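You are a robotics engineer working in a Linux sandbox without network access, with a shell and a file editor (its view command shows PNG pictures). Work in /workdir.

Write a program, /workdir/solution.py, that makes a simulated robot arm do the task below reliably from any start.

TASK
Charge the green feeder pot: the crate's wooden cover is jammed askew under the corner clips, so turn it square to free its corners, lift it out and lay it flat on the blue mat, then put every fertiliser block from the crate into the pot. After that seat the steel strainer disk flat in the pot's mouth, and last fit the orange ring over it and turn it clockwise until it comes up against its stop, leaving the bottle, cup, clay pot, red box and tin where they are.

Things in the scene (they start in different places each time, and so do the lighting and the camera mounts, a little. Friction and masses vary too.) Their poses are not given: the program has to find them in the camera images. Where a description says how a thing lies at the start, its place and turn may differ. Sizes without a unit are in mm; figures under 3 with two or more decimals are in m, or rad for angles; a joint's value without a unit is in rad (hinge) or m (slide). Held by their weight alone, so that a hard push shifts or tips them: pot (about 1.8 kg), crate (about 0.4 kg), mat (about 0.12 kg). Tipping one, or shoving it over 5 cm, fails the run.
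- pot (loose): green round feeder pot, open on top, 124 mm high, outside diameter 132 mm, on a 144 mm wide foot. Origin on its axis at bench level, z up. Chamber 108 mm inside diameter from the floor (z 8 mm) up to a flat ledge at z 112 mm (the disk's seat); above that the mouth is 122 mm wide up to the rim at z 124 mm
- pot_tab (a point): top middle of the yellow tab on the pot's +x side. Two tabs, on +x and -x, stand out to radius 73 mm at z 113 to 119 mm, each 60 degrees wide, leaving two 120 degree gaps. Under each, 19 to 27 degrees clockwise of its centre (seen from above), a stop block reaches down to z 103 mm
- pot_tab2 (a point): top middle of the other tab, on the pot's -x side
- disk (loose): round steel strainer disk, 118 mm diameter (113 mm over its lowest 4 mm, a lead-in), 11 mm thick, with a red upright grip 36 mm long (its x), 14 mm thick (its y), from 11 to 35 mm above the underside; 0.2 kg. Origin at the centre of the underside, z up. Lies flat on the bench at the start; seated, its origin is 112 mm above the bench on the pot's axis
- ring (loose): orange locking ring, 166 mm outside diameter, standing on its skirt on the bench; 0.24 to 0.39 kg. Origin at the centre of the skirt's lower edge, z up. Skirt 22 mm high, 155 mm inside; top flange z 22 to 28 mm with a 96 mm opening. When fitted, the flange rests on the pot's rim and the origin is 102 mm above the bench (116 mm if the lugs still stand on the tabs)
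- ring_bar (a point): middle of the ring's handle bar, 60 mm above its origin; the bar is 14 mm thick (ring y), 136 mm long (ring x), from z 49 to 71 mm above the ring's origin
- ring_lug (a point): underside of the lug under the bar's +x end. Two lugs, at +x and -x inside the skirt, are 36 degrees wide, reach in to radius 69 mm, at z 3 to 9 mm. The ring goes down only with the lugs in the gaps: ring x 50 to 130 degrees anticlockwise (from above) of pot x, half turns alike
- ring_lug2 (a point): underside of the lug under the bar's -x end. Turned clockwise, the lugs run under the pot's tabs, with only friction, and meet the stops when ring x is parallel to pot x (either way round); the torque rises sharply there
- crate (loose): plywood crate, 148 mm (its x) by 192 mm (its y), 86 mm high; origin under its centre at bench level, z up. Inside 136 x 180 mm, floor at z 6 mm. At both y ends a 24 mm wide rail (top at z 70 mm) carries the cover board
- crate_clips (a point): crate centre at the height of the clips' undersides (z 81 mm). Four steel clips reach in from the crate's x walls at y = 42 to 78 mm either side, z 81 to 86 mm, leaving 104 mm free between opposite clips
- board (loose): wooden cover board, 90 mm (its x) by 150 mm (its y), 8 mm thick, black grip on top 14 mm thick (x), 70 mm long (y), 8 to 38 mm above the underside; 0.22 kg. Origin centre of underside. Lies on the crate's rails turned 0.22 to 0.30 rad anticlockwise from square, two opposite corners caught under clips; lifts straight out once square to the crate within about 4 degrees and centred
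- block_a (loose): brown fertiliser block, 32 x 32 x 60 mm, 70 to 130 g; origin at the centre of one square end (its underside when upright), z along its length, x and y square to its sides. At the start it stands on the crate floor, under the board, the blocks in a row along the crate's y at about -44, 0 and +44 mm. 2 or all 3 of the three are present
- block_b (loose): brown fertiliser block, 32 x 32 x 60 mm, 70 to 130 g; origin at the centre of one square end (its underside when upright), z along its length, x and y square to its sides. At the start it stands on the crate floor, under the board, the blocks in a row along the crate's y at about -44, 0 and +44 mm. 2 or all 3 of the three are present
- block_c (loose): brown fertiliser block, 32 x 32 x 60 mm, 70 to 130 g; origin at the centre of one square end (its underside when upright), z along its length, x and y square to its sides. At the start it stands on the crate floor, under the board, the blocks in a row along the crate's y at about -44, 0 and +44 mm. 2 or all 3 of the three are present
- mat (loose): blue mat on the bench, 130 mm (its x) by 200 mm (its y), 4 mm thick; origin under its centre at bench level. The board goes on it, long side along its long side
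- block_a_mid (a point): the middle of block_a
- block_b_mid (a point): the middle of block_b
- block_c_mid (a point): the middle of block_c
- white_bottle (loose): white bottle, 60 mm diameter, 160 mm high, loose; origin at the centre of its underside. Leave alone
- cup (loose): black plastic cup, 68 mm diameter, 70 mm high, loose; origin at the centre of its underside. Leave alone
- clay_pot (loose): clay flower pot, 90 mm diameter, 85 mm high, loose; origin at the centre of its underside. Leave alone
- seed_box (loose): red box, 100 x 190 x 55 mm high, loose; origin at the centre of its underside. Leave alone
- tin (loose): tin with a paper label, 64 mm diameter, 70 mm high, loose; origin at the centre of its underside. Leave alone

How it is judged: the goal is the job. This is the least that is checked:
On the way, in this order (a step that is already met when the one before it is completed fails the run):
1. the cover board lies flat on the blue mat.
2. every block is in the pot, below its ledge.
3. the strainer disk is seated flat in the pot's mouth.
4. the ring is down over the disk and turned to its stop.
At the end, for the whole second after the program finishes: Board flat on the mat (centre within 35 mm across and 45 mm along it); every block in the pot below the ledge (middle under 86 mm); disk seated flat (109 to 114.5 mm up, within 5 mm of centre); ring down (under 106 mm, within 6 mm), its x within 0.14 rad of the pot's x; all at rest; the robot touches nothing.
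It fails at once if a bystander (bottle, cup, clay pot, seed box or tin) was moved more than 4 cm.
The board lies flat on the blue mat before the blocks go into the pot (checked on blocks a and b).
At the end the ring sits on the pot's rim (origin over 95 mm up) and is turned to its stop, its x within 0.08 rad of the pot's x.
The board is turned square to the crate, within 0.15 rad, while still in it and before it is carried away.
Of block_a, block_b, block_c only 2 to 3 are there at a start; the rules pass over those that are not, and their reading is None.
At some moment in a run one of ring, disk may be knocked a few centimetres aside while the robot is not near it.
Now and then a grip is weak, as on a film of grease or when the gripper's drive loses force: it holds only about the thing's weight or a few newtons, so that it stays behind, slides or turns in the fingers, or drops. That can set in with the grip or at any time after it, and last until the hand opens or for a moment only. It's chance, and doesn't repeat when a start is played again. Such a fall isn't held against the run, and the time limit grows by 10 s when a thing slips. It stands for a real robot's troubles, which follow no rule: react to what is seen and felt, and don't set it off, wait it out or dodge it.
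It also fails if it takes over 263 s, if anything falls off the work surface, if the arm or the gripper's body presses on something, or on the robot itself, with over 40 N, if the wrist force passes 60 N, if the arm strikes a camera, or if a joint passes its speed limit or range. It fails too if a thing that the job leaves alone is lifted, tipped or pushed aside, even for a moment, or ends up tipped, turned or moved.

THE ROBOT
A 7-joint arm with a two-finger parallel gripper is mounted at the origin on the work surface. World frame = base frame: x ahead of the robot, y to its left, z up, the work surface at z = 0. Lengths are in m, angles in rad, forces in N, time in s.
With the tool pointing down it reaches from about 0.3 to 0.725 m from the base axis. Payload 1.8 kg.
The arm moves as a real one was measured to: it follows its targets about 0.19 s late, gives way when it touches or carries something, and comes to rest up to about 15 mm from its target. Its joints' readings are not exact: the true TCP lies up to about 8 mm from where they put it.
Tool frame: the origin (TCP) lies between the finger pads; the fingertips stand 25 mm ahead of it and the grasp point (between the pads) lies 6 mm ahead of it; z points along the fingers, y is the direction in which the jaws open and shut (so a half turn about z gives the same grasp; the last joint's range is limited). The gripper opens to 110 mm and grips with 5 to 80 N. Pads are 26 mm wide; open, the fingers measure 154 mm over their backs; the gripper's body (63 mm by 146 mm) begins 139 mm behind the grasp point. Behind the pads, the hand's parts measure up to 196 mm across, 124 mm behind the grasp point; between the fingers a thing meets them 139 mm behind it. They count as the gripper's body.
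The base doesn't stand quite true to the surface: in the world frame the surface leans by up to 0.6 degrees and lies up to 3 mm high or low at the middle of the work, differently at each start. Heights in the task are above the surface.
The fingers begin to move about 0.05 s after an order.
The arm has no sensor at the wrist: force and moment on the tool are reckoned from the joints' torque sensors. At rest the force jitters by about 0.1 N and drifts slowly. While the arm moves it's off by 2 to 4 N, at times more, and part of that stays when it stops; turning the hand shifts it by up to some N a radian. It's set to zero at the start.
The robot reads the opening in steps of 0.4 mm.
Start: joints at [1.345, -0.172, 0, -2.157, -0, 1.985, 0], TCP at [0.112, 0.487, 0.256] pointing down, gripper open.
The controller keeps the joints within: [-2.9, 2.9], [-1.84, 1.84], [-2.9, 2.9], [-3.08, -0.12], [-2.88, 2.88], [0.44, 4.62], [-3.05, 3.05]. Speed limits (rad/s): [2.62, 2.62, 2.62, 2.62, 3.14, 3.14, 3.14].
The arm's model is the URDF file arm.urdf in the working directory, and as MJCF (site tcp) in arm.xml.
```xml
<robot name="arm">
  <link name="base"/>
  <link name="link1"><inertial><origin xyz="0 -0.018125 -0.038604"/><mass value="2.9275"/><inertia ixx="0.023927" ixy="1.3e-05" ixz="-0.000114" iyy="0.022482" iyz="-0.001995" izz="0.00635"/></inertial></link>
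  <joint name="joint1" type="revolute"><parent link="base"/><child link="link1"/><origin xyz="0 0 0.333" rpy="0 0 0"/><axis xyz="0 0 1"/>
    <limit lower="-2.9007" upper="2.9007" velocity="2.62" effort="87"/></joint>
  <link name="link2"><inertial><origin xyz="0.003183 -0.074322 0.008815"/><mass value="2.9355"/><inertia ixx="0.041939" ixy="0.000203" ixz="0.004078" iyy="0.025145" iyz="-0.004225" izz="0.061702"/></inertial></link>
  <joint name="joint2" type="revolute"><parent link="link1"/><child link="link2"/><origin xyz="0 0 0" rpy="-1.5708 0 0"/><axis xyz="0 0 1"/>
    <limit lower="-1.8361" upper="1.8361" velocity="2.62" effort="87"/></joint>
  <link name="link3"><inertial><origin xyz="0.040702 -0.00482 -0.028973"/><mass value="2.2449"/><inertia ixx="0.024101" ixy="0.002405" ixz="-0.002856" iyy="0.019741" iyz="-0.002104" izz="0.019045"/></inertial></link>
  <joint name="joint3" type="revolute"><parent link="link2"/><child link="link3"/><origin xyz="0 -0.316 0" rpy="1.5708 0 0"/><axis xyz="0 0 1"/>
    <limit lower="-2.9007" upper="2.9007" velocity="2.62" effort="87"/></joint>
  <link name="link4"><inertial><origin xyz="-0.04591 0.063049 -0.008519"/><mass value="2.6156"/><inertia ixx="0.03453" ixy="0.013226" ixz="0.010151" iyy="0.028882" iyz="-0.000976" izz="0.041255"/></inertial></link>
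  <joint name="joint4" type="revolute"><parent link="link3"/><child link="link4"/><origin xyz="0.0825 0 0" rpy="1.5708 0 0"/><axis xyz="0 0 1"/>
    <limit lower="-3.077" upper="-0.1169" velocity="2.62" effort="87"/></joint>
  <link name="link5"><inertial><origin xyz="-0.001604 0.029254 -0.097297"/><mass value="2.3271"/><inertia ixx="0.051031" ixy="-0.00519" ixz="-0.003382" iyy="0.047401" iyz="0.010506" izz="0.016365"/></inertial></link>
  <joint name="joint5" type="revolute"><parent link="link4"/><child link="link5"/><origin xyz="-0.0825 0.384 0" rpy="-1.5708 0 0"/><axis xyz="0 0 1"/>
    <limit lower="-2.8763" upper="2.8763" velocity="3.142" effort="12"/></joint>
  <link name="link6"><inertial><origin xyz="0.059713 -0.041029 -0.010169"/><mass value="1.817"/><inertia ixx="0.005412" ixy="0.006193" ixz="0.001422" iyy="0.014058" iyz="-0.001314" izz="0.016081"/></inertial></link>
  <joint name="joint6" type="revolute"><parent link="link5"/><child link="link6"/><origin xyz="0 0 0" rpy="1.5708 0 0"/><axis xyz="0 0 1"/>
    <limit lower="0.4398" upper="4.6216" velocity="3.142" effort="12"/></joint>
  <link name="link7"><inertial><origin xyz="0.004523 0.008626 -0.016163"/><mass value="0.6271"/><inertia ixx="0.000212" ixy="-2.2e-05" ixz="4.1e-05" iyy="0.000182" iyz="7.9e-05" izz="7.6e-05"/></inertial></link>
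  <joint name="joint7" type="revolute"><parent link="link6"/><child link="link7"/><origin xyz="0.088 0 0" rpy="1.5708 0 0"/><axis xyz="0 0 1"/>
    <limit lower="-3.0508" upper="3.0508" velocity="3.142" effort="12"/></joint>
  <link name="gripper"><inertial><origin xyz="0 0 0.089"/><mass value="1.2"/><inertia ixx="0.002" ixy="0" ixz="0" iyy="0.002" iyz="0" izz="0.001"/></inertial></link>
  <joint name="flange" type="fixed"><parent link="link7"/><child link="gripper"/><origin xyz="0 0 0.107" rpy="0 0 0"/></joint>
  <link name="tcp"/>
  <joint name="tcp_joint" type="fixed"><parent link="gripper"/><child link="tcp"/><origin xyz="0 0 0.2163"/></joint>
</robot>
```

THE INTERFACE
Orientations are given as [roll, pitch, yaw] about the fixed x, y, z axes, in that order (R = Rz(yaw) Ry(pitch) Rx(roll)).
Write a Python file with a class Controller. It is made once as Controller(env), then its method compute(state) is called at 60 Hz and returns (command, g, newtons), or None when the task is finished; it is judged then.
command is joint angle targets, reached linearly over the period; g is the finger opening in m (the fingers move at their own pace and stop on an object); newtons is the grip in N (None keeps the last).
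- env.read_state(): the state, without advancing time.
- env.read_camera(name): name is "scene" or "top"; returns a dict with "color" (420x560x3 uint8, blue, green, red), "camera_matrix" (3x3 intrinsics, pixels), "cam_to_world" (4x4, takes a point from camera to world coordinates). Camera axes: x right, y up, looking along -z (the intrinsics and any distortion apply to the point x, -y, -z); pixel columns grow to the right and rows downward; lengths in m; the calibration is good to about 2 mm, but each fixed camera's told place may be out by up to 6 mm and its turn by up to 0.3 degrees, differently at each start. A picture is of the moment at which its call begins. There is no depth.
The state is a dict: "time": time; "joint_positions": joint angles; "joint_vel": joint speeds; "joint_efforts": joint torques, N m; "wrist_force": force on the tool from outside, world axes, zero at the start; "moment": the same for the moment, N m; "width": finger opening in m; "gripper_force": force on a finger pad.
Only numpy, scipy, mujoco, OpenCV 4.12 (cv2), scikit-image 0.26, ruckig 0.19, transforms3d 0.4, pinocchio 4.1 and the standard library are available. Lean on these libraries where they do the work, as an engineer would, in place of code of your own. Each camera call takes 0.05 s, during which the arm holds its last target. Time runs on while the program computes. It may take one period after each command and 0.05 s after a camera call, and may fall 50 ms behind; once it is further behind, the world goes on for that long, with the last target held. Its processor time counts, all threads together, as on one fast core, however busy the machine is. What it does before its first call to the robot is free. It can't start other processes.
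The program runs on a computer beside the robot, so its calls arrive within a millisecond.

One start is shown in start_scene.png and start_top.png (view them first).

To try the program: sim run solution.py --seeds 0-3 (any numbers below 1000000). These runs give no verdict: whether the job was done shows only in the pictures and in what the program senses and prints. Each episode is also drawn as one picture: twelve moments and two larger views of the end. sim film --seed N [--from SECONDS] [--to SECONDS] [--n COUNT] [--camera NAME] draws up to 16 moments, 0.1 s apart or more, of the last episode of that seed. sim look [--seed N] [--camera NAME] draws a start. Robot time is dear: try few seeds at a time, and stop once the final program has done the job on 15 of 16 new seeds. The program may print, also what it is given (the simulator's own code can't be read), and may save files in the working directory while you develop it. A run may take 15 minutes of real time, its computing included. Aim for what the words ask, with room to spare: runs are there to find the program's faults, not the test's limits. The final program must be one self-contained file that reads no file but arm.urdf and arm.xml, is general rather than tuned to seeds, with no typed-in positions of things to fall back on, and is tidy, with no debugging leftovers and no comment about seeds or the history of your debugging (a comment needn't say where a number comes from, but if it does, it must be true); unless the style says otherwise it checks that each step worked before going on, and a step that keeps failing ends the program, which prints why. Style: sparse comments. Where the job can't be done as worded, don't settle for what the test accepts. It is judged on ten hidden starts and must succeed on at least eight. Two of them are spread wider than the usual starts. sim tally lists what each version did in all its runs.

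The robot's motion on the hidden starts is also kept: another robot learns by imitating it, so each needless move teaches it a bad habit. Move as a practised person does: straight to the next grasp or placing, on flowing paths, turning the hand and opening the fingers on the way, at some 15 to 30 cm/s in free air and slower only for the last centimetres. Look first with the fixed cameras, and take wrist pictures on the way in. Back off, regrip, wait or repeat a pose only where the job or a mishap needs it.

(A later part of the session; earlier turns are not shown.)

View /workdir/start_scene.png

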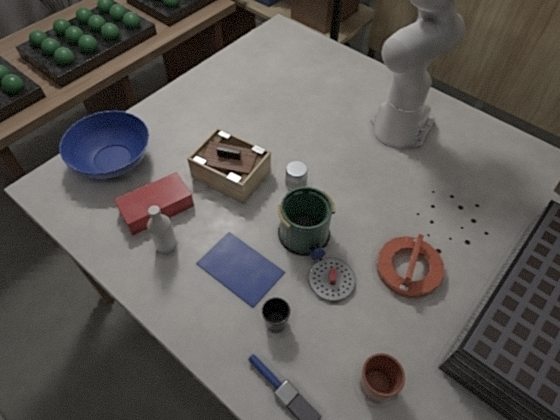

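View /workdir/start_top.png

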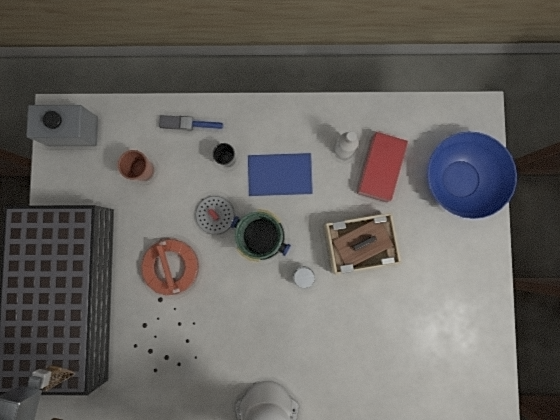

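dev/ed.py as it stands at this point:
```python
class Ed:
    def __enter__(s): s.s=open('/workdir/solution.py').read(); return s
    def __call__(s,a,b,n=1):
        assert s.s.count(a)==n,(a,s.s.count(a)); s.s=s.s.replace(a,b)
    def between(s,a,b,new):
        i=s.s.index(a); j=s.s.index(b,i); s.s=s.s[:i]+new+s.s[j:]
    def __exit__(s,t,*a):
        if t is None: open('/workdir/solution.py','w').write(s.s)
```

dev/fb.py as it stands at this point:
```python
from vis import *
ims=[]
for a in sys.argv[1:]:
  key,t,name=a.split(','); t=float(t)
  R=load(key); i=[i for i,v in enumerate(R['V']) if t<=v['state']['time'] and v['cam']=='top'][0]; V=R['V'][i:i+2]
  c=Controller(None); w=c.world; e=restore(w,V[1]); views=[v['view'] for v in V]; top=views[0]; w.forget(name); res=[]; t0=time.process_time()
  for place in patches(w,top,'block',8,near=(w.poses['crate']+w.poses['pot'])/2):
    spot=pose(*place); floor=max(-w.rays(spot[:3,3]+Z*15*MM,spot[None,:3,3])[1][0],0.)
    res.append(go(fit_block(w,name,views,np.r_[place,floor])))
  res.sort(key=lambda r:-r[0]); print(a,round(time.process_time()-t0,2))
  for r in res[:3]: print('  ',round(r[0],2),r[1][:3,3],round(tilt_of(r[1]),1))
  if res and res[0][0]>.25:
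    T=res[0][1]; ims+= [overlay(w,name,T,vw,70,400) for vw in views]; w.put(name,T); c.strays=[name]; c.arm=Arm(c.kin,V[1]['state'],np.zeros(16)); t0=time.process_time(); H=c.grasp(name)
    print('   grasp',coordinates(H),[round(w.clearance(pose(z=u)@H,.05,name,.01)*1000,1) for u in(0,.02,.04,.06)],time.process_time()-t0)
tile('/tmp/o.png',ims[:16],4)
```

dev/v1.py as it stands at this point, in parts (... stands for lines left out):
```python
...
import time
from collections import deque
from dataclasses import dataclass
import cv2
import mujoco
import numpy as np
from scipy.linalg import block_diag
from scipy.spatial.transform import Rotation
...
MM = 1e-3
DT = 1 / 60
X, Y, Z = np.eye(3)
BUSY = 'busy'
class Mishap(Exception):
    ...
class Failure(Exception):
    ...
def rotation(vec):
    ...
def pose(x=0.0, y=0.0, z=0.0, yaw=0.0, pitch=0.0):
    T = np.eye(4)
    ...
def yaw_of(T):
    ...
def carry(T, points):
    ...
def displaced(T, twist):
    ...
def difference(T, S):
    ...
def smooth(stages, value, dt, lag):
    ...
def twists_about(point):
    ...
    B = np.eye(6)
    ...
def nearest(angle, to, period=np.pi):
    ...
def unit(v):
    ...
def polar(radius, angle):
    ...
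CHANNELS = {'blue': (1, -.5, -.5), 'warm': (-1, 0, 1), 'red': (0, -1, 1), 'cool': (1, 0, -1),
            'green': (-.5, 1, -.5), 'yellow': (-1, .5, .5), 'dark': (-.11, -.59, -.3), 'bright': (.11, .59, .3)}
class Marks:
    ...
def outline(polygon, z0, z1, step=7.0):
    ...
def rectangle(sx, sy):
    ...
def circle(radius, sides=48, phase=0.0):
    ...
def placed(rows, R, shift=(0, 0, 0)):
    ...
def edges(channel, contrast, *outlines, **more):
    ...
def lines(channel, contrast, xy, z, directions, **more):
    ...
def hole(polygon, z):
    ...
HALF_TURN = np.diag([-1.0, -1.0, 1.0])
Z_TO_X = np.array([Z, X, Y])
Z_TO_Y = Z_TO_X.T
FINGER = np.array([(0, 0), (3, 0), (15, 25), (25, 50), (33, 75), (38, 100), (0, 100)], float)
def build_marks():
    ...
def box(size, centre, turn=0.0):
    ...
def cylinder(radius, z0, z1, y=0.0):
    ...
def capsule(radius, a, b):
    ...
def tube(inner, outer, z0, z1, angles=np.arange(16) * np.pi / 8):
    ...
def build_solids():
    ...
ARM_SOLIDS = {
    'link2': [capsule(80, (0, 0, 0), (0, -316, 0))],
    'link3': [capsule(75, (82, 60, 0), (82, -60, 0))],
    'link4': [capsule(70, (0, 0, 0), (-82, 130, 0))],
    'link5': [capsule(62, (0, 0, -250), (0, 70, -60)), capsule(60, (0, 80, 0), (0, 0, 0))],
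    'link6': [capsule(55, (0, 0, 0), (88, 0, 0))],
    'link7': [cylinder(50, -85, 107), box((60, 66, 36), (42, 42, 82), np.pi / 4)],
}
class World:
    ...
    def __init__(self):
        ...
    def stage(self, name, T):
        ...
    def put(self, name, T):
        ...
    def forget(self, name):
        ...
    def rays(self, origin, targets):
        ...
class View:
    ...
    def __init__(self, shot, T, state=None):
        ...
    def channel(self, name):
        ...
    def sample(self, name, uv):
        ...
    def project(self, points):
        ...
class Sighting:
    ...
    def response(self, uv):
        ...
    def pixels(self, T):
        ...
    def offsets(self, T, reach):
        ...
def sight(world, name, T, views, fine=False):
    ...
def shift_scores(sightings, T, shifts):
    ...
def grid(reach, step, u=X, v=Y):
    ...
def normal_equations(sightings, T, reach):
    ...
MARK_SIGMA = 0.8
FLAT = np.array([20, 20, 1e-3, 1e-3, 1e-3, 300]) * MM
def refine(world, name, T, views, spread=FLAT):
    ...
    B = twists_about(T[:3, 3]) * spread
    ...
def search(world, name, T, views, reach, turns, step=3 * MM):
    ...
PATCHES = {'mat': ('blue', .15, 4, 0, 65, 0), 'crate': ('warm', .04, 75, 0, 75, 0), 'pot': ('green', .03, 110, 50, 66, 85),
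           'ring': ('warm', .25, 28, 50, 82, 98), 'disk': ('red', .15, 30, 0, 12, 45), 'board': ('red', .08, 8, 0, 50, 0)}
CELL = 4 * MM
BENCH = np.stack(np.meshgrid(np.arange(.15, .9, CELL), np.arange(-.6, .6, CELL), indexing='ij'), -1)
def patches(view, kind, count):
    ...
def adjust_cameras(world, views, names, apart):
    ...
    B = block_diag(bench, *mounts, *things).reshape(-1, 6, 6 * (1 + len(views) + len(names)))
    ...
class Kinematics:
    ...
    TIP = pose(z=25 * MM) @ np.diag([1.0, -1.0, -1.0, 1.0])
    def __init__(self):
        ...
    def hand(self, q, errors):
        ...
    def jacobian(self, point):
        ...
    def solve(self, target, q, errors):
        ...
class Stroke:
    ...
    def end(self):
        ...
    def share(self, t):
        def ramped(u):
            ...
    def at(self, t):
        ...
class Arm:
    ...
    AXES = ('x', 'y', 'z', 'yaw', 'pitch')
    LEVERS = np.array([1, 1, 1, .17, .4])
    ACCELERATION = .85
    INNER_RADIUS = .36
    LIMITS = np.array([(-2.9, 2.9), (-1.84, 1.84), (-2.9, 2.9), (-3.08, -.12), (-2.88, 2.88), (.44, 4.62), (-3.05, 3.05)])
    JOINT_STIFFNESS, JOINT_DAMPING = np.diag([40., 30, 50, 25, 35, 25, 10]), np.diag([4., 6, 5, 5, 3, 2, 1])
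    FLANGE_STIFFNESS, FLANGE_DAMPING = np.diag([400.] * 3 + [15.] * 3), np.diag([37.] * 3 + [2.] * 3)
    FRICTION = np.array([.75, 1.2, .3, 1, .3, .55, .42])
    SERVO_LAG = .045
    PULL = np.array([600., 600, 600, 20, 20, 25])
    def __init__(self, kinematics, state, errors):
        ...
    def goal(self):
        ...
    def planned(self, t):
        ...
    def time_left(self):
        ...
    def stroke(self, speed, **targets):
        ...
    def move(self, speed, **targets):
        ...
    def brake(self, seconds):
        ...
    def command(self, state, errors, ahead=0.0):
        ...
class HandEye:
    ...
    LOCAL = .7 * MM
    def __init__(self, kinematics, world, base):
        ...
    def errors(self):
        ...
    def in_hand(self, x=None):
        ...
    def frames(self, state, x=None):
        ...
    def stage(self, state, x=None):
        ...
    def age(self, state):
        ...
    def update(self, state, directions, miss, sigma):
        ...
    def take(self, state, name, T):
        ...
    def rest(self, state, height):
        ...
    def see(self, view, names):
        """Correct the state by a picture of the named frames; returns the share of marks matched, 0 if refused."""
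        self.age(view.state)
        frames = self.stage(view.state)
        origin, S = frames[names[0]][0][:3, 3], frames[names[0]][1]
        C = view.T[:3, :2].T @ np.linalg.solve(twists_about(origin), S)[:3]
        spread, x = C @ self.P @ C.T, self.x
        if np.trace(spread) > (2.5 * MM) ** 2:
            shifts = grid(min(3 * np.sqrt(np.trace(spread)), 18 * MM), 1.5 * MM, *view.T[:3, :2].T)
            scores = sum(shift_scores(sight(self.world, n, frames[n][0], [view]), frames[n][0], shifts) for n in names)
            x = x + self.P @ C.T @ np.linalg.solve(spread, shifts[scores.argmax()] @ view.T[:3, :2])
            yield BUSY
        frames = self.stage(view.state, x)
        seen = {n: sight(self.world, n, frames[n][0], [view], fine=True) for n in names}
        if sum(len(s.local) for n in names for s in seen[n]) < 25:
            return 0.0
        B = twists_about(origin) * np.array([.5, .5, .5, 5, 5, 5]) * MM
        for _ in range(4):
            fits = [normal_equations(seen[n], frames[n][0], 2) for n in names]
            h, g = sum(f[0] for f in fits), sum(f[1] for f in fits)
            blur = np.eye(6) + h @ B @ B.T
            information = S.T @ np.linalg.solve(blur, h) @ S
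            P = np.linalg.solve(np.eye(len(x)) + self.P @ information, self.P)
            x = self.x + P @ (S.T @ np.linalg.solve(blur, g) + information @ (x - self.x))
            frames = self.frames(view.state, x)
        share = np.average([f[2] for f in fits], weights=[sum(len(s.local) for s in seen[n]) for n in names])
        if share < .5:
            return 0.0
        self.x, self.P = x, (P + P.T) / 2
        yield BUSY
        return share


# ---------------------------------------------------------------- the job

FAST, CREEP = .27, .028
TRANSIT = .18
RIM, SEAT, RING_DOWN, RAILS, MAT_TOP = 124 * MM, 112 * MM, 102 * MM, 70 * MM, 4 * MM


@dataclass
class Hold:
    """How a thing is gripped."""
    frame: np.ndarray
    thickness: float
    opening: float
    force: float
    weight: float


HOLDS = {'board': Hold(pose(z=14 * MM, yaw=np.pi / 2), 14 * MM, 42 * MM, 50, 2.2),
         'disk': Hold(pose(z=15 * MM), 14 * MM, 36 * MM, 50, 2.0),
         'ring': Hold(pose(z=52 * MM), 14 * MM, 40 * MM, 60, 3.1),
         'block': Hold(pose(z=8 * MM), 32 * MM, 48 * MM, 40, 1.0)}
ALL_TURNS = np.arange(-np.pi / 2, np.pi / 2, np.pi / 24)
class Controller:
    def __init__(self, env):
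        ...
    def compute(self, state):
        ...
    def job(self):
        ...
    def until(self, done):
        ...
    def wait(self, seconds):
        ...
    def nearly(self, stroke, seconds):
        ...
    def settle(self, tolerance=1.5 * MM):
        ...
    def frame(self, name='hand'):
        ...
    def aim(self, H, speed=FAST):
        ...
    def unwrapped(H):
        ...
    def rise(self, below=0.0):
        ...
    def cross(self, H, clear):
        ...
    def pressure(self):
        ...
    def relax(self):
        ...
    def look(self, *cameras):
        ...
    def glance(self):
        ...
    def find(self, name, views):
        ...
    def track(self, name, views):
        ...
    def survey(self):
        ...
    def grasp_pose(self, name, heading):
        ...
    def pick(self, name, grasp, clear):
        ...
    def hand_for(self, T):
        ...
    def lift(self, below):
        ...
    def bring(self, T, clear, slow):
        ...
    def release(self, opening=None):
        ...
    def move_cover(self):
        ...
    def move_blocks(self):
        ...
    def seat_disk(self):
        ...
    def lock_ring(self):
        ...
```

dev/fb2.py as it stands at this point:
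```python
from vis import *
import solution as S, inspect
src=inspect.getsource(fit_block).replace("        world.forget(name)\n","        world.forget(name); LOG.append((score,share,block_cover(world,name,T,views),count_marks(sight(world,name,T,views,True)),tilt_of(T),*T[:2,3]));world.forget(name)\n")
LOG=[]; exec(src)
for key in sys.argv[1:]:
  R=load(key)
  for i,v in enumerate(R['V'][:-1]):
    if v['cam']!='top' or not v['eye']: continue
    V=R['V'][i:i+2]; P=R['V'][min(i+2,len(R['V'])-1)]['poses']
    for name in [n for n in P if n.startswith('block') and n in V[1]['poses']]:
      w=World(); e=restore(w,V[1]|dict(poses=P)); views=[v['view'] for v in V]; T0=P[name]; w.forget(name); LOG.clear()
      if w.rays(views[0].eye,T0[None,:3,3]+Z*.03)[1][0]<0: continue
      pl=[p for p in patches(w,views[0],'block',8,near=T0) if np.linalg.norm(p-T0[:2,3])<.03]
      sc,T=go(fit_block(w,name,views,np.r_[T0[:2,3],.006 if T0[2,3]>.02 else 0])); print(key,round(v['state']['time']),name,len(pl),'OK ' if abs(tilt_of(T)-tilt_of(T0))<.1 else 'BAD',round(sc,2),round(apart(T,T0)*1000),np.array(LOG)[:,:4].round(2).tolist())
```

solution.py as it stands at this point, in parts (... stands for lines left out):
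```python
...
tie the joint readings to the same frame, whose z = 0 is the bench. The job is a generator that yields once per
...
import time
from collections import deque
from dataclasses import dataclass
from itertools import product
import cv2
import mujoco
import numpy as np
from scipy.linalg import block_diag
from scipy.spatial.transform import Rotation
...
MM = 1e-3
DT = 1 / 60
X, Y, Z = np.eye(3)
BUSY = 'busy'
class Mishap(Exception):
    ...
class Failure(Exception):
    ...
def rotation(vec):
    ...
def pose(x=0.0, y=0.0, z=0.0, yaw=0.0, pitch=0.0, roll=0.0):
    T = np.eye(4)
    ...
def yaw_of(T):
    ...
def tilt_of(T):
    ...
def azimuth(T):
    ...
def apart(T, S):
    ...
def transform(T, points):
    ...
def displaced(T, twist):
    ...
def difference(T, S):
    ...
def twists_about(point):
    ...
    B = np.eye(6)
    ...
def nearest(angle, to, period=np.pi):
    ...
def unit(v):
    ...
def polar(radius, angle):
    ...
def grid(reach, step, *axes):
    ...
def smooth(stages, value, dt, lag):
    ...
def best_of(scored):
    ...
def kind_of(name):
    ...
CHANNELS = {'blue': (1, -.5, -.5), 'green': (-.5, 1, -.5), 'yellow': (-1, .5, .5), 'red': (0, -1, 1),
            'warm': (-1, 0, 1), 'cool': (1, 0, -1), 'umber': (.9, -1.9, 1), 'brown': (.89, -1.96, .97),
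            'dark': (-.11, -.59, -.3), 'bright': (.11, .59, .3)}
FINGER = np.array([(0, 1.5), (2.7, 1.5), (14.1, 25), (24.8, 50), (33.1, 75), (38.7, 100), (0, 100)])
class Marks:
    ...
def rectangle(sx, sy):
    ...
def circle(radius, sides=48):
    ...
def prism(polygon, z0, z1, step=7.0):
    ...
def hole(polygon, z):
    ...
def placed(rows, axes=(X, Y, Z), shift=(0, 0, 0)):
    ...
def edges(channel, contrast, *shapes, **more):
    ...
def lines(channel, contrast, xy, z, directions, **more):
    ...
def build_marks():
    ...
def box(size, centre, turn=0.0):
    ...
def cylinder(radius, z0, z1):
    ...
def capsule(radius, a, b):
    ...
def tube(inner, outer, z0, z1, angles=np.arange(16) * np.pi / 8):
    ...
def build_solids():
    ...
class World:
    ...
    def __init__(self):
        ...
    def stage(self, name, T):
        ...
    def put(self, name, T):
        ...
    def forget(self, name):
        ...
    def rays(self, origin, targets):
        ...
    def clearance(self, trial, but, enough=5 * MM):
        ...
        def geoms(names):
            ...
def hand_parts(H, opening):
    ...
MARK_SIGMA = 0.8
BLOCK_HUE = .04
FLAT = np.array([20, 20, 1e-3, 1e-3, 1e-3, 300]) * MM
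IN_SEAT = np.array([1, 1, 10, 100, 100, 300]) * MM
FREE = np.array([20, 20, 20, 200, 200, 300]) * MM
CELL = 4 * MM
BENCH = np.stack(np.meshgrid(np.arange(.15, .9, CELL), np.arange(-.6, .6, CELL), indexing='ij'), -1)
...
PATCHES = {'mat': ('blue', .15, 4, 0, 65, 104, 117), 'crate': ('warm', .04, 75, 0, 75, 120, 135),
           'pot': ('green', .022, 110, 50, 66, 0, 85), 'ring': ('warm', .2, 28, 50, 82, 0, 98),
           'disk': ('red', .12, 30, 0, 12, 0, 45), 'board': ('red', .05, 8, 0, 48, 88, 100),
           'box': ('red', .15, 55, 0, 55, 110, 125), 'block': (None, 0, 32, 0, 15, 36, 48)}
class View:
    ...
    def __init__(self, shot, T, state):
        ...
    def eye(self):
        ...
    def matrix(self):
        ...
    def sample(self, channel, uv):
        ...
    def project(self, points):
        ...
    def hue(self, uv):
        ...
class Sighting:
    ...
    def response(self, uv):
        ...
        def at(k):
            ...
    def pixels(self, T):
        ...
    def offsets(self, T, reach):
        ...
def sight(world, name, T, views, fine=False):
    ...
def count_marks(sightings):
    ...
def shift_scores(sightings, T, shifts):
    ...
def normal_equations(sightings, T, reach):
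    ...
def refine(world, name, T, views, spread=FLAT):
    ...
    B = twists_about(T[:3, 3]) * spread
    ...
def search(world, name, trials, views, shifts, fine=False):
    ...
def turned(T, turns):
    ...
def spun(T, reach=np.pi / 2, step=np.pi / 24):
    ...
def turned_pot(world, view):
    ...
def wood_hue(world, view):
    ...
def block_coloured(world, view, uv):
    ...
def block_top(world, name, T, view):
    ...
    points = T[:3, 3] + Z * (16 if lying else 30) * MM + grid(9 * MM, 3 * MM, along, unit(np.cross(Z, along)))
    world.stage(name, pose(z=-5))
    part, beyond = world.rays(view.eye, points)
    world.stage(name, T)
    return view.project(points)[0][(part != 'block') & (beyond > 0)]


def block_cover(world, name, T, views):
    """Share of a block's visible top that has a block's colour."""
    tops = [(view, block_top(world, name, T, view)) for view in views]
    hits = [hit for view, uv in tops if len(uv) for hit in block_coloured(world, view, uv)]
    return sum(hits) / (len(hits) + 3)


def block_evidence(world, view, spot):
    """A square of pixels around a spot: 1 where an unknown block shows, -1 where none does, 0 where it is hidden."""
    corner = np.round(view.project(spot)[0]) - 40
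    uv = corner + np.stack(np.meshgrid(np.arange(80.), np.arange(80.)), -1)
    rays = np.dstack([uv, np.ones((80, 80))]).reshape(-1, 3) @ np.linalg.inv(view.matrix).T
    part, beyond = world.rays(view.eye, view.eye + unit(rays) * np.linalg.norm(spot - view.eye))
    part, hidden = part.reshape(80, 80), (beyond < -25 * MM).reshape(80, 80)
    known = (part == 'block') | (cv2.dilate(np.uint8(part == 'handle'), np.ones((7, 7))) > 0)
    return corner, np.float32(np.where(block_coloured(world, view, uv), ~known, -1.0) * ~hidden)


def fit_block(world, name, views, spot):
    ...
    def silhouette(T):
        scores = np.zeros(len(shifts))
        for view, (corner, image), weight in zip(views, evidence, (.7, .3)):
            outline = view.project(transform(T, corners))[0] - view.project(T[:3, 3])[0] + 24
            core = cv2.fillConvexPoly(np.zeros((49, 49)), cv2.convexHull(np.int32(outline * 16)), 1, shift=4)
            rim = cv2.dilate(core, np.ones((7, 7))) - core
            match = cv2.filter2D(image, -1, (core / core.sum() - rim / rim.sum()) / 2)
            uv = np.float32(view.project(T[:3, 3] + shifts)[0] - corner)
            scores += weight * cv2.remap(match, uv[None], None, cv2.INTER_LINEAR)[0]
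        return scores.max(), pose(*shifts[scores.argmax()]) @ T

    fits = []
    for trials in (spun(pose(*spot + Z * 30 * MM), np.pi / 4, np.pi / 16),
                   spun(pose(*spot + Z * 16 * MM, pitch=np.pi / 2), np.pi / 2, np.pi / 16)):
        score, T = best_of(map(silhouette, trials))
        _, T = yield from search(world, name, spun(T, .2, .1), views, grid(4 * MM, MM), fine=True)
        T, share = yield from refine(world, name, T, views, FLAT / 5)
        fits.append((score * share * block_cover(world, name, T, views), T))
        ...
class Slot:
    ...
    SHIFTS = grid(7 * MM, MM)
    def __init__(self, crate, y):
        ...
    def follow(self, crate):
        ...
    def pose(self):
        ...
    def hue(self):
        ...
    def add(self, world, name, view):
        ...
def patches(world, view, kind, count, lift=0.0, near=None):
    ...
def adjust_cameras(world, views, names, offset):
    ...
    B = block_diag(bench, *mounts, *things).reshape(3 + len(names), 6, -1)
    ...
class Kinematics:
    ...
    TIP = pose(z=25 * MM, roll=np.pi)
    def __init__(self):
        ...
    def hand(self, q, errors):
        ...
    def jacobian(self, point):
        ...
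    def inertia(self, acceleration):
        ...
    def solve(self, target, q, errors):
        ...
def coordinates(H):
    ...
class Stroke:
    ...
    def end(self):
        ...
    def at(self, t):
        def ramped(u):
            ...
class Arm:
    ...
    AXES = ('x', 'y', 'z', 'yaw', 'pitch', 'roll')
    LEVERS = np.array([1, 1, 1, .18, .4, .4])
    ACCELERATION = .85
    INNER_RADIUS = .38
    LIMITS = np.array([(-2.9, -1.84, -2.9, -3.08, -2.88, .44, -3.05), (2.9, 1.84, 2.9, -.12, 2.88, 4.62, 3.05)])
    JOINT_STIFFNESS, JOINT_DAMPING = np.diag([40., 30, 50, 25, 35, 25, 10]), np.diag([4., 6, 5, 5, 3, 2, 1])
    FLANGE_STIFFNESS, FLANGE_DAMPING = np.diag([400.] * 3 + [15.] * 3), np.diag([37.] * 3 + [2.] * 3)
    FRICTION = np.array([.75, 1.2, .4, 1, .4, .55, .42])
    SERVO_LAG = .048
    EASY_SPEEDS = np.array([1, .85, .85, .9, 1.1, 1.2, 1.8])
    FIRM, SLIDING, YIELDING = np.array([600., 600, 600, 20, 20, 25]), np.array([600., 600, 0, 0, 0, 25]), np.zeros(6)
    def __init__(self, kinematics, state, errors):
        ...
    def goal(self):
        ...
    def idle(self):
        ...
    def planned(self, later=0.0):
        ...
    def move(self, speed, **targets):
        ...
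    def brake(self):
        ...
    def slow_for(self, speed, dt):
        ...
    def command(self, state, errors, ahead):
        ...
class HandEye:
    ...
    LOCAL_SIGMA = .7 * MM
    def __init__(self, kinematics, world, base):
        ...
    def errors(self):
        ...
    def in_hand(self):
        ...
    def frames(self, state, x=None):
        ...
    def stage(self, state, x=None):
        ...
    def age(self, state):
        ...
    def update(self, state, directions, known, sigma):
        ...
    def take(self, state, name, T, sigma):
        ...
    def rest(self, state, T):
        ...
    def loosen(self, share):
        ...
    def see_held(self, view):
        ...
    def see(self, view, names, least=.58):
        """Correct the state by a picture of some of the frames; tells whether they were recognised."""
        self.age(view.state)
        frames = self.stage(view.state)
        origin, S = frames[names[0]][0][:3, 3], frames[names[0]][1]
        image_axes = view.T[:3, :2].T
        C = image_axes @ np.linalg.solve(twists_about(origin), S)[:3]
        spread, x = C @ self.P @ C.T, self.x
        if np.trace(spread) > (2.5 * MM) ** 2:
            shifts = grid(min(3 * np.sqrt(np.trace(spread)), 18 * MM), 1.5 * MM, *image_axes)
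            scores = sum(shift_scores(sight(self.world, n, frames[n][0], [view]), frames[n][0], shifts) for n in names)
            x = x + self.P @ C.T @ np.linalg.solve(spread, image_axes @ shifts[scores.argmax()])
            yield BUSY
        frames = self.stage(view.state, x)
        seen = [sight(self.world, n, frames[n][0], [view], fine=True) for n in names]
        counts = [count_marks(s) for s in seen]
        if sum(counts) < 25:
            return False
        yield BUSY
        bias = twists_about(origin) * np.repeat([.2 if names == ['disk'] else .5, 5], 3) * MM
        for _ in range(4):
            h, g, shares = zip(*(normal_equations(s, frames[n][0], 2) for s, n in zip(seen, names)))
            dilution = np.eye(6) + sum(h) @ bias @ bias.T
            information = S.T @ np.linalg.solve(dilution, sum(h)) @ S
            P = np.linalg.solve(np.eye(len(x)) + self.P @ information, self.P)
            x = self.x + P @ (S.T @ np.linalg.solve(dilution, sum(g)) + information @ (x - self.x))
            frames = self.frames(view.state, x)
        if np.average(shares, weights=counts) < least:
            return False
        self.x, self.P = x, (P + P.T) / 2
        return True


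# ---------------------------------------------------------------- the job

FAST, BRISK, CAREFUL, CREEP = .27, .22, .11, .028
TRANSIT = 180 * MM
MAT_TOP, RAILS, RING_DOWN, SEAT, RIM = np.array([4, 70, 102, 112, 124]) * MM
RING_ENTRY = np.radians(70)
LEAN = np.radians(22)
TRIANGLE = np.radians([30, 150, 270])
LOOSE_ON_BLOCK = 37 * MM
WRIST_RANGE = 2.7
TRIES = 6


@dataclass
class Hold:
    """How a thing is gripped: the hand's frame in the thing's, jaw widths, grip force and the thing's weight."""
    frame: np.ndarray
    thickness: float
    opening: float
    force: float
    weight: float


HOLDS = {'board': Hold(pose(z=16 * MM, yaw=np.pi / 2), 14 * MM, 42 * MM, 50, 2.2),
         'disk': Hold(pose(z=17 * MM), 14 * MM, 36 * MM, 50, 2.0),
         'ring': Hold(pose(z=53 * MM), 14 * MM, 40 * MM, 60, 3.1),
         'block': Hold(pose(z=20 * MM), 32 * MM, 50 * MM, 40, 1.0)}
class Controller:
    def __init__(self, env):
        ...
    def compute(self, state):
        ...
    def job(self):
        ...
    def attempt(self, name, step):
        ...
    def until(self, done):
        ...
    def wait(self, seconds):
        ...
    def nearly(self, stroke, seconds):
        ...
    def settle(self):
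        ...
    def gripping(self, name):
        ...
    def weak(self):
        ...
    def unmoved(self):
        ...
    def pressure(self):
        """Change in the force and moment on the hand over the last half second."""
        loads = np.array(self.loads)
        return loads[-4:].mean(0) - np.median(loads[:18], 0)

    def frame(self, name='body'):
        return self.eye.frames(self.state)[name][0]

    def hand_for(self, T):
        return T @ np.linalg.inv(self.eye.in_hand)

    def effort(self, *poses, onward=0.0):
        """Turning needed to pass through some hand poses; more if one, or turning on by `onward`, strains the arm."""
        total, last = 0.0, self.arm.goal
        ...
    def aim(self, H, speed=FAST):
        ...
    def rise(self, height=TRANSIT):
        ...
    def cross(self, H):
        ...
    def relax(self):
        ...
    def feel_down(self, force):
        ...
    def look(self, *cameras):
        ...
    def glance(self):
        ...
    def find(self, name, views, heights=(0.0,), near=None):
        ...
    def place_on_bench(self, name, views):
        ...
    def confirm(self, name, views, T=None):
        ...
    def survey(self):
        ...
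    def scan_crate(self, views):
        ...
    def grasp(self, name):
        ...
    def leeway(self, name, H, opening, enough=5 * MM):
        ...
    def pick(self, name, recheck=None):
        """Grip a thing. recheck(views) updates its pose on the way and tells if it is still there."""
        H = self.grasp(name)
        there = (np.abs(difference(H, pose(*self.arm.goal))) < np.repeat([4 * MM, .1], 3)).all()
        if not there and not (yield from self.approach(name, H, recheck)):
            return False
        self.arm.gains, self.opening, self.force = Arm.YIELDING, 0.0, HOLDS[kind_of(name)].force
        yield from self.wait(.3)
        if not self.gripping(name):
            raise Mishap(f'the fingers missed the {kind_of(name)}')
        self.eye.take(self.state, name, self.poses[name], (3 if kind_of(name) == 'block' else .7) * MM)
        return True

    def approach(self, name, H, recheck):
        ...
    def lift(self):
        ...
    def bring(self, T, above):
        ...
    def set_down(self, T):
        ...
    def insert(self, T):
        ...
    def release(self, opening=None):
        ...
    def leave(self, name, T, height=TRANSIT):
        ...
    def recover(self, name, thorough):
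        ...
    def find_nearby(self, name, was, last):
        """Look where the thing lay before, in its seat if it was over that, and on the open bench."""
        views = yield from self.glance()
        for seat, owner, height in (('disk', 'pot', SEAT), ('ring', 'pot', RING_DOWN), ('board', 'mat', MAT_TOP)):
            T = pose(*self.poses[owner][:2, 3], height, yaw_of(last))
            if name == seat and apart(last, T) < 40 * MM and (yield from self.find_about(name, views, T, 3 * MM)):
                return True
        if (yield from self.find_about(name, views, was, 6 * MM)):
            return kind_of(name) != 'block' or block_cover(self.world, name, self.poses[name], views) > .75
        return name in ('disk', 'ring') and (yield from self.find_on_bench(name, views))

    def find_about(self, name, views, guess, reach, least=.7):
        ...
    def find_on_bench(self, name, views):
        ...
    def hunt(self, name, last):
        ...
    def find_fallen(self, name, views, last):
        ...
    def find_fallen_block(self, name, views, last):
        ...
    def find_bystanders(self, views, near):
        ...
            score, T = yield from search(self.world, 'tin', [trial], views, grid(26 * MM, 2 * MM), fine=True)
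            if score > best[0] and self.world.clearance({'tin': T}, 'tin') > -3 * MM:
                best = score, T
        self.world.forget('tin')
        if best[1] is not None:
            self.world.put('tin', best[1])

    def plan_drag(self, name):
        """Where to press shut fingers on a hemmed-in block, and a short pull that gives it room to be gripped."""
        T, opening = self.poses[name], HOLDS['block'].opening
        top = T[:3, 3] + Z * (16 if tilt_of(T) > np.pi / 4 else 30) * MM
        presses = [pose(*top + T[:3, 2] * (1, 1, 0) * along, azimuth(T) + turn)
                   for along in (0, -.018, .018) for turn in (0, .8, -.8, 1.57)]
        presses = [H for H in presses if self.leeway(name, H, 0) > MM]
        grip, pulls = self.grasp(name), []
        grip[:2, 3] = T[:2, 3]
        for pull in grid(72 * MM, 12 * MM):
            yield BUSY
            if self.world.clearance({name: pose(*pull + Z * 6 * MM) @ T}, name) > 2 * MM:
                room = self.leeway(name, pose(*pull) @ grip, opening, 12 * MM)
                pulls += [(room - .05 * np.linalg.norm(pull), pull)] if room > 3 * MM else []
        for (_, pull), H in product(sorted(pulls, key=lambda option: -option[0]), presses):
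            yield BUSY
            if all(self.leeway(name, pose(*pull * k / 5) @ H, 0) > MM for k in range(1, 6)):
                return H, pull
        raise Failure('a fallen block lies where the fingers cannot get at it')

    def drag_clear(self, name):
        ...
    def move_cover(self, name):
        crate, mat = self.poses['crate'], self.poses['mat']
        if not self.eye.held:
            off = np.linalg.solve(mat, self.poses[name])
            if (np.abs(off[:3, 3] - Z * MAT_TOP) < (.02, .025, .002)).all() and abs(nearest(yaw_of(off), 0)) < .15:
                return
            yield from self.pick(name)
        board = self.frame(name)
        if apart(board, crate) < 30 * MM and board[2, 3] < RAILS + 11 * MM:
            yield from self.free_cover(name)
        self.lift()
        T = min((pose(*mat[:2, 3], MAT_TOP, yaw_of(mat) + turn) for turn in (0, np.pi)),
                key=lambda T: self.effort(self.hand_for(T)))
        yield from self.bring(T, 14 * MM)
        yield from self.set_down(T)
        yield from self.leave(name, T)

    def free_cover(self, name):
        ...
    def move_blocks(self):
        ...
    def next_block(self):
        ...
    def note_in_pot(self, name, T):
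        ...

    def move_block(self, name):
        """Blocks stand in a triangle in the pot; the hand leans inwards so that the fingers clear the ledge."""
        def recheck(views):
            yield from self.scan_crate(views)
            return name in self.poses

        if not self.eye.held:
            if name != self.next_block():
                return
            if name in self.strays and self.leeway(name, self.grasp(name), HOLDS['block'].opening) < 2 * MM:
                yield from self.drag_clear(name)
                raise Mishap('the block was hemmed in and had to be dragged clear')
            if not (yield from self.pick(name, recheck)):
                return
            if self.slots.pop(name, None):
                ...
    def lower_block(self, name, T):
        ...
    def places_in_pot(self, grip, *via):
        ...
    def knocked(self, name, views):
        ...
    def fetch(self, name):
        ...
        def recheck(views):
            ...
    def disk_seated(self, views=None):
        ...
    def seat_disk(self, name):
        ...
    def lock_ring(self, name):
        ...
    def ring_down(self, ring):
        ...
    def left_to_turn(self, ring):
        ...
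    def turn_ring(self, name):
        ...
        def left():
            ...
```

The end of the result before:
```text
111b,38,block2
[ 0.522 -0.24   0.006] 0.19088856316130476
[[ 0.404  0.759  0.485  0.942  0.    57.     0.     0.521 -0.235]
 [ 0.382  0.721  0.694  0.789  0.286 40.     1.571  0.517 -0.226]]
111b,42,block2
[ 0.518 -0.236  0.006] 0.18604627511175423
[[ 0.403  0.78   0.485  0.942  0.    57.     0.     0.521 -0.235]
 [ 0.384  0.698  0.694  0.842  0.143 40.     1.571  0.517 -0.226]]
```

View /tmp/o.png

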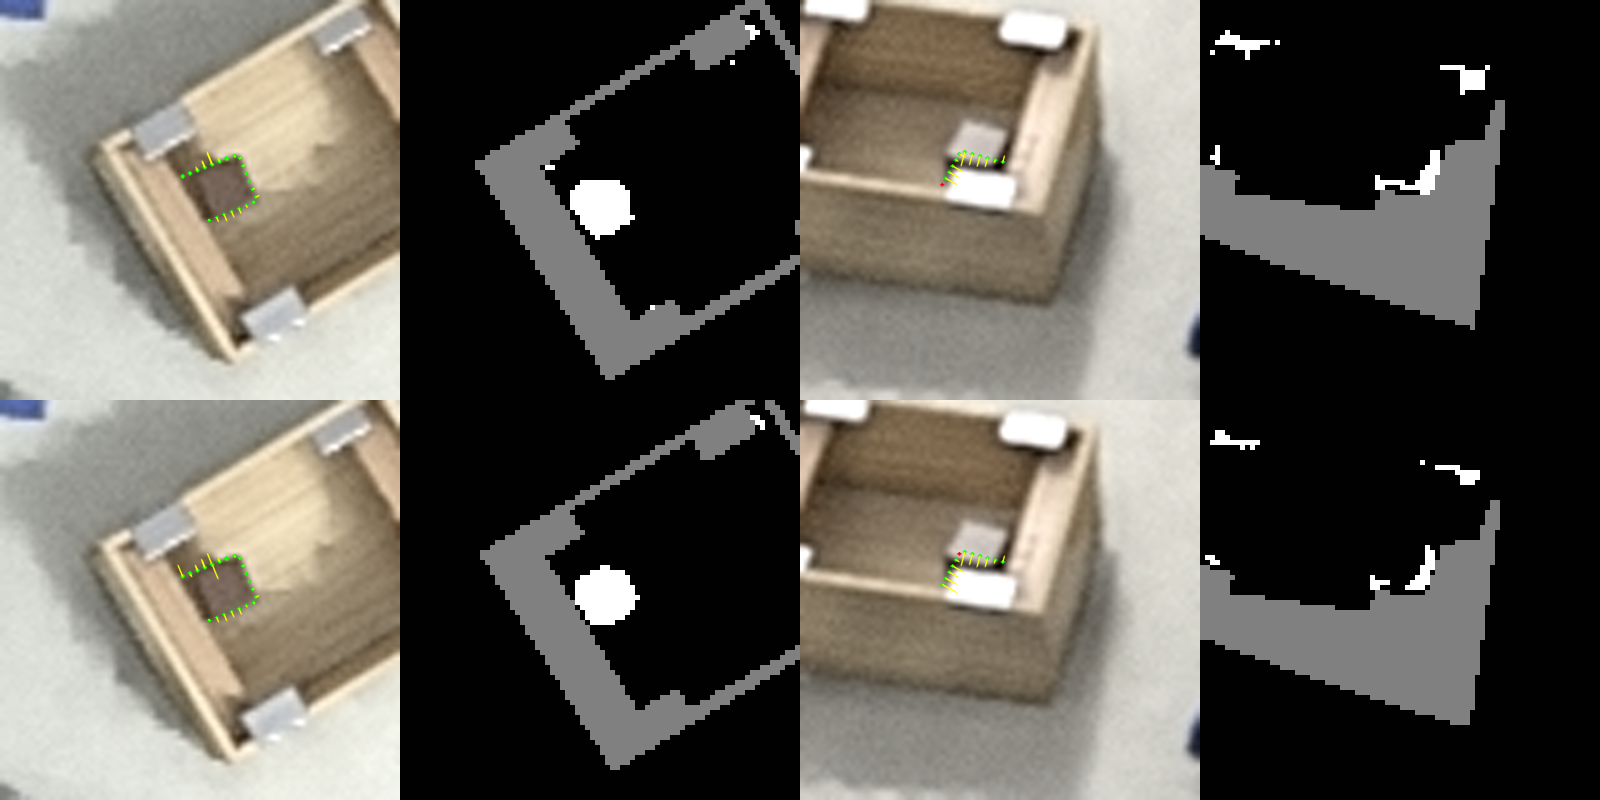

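```bash
cd /workdir && python - <<'E'
import sys; sys.path.insert(0,'dev')
from ed import Ed
with Ed() as r:
    r.between("def block_cover(","def block_evidence",'''def block_cover(world, name, T, view):
    """Share of a block's visible top that has a block's colour."""
    uv = block_top(world, name, T, view)
    return block_coloured(world, view, uv).sum() / (len(uv) + 3) if len(uv) else 0.0


''')
    r("share * block_cover(world, name, T, views)","share * block_cover(world, name, T, views[0])")
    r("block_cover(self.world, name, self.poses[name], views) > .75","block_cover(self.world, name, self.poses[name], views[0]) > .7")
    r("""        there = (np.abs(difference(H, pose(*self.arm.goal))) < np.repeat([4 * MM, .1], 3)).all()
        if not there and not""","""        if not self.at(H) and not""")
    r("    def hand_for(self, T):",'''    def at(self, H):
        return (np.abs(difference(H, pose(*self.arm.goal))) < np.repeat([4 * MM, .1], 3)).all()

    def hand_for(self, T):''')
    r("""            if name in self.strays and self.leeway(name, self.grasp(name), HOLDS['block'].opening) < 2 * MM:""","""            if name in self.strays and self.hemmed_in(name):""")
    r("    def plan_drag(self",'''    def hemmed_in(self, name):
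        """Whether even the best grip collides; a standing block would only tilt if dragged, so it gets more licence."""
        H, least = self.grasp(name), 2 * MM if tilt_of(self.poses[name]) > np.pi / 4 else -5 * MM
        return not self.at(H) and self.leeway(name, H, HOLDS['block'].opening) < least

    def plan_drag(self''')
    r("32 * MM, 50 * MM, 40, 1.0)","32 * MM, 48 * MM, 40, 1.0)")
    r("""        if not self.eye.held:
            if name != self.next_block():
                return
""","""        if not self.eye.held:
            if name != self.next_block():
                return
""")
E
sed -i 's/block_cover(world,name,T,views),count/block_cover(world,name,T,views[0]),count/' dev/fb2.py; python dev/fb.py 111b,38,block2 111b,42,block2 11b,23,block0 475057,29,block0 470404,28,block0 501600,30,block0 475057,42,block0 474578,20,block0 474609,20,block0 449272,20,block0 493318,19,block0 493713,21,block0 2>&1 | grep -v grasp | head -5; sed -i 's/^    print(.   grasp.*$//' dev/fb.py;  python dev/fb.py 111b,38,block2 111b,42,block2 11b,23,block0 475057,29,block0 470404,28,block0 501600,30,block0 475057,42,block0 474578,20,block0 474609,20,block0 449272,20,block0 493318,19,block0 493713,21,block0; python dev/fb2.py 494268 474283 474609 449272 474578 493318 475057 111b 470404 501600 493713| cut -c1-32 | awk '{print $5, ($6>=.22)}' | sort | uniq -c
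```

```text
111b,38,block2 1.4
   0.29 [ 0.521 -0.235  0.036] 0.0
   0.28 [0.476 0.051 0.038] 0.0
   0.28 [ 0.498 -0.005  0.038] 0.0
Traceback (most recent call last):
111b,38,block2 1.66
   0.29 [ 0.521 -0.235  0.036] 0.0
   0.28 [0.476 0.051 0.038] 0.0
   0.28 [ 0.498 -0.005  0.038] 0.0
111b,42,block2 1.65
   0.45 [0.478 0.05  0.038] 0.0
   0.45 [ 0.496 -0.005  0.038] 0.0
   0.3 [0.34  0.176 0.016] 1.6
11b,23,block0 1.19
   0.54 [ 0.397 -0.372  0.022] 1.6
   0.22 [ 0.386 -0.361  0.022] 1.6
   0.12 [ 0.713 -0.027  0.028] 1.6
475057,29,block0 1.26
   0.47 [ 0.677 -0.019  0.016] 1.6
   0.12 [ 0.71  -0.143  0.028] 1.6
   0.02 [ 0.663 -0.205  0.028] 1.6
470404,28,block0 1.32
   0.23 [ 0.675 -0.279  0.016] 1.6
   0.23 [ 0.675 -0.279  0.016] 1.6
   0.11 [ 0.643 -0.444  0.016] 1.6
501600,30,block0 1.74
   0.39 [ 0.526 -0.065  0.016] 1.6
   0.11 [ 0.732 -0.325  0.016] 1.6
   0.11 [0.713 0.014 0.028] 1.6
475057,42,block0 1.93
   0.14 [ 0.71  -0.143  0.028] 1.6
   0.05 [ 0.726 -0.13   0.028] 1.6
   0.02 [ 0.73  -0.205  0.028] 1.6
474578,20,block0 1.79
   0.08 [ 0.645 -0.134  0.028] 1.6
   0.03 [ 0.598 -0.318  0.03 ] 0.0
   0.02 [ 0.674 -0.184  0.02 ] 1.6
474609,20,block0 1.4
   0.23 [ 0.693 -0.105  0.028] 1.6
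   0.16 [ 0.679 -0.097  0.028] 1.6
   0.13 [ 0.71  -0.103  0.042] 0.0
449272,20,block0 1.39
   0.23 [ 0.647 -0.279  0.016] 1.6
   0.2 [0.508 0.05  0.038] 0.0
   0.14 [ 0.665 -0.093  0.028] 1.6
493318,19,block0 1.13
   0.16 [ 0.615 -0.192  0.028] 1.6
   0.03 [ 0.643 -0.126  0.028] 1.6
   0.01 [ 0.755 -0.345  0.03 ] 0.0
493713,21,block0 1.17
   0.38 [0.53  0.113 0.024] 1.6
   0.18 [ 0.677 -0.081  0.028] 1.6
   0.16 [ 0.677 -0.082  0.028] 1.6
      6 BAD 0
      5 BAD 1
      6 OK 0
     35 OK 1
```

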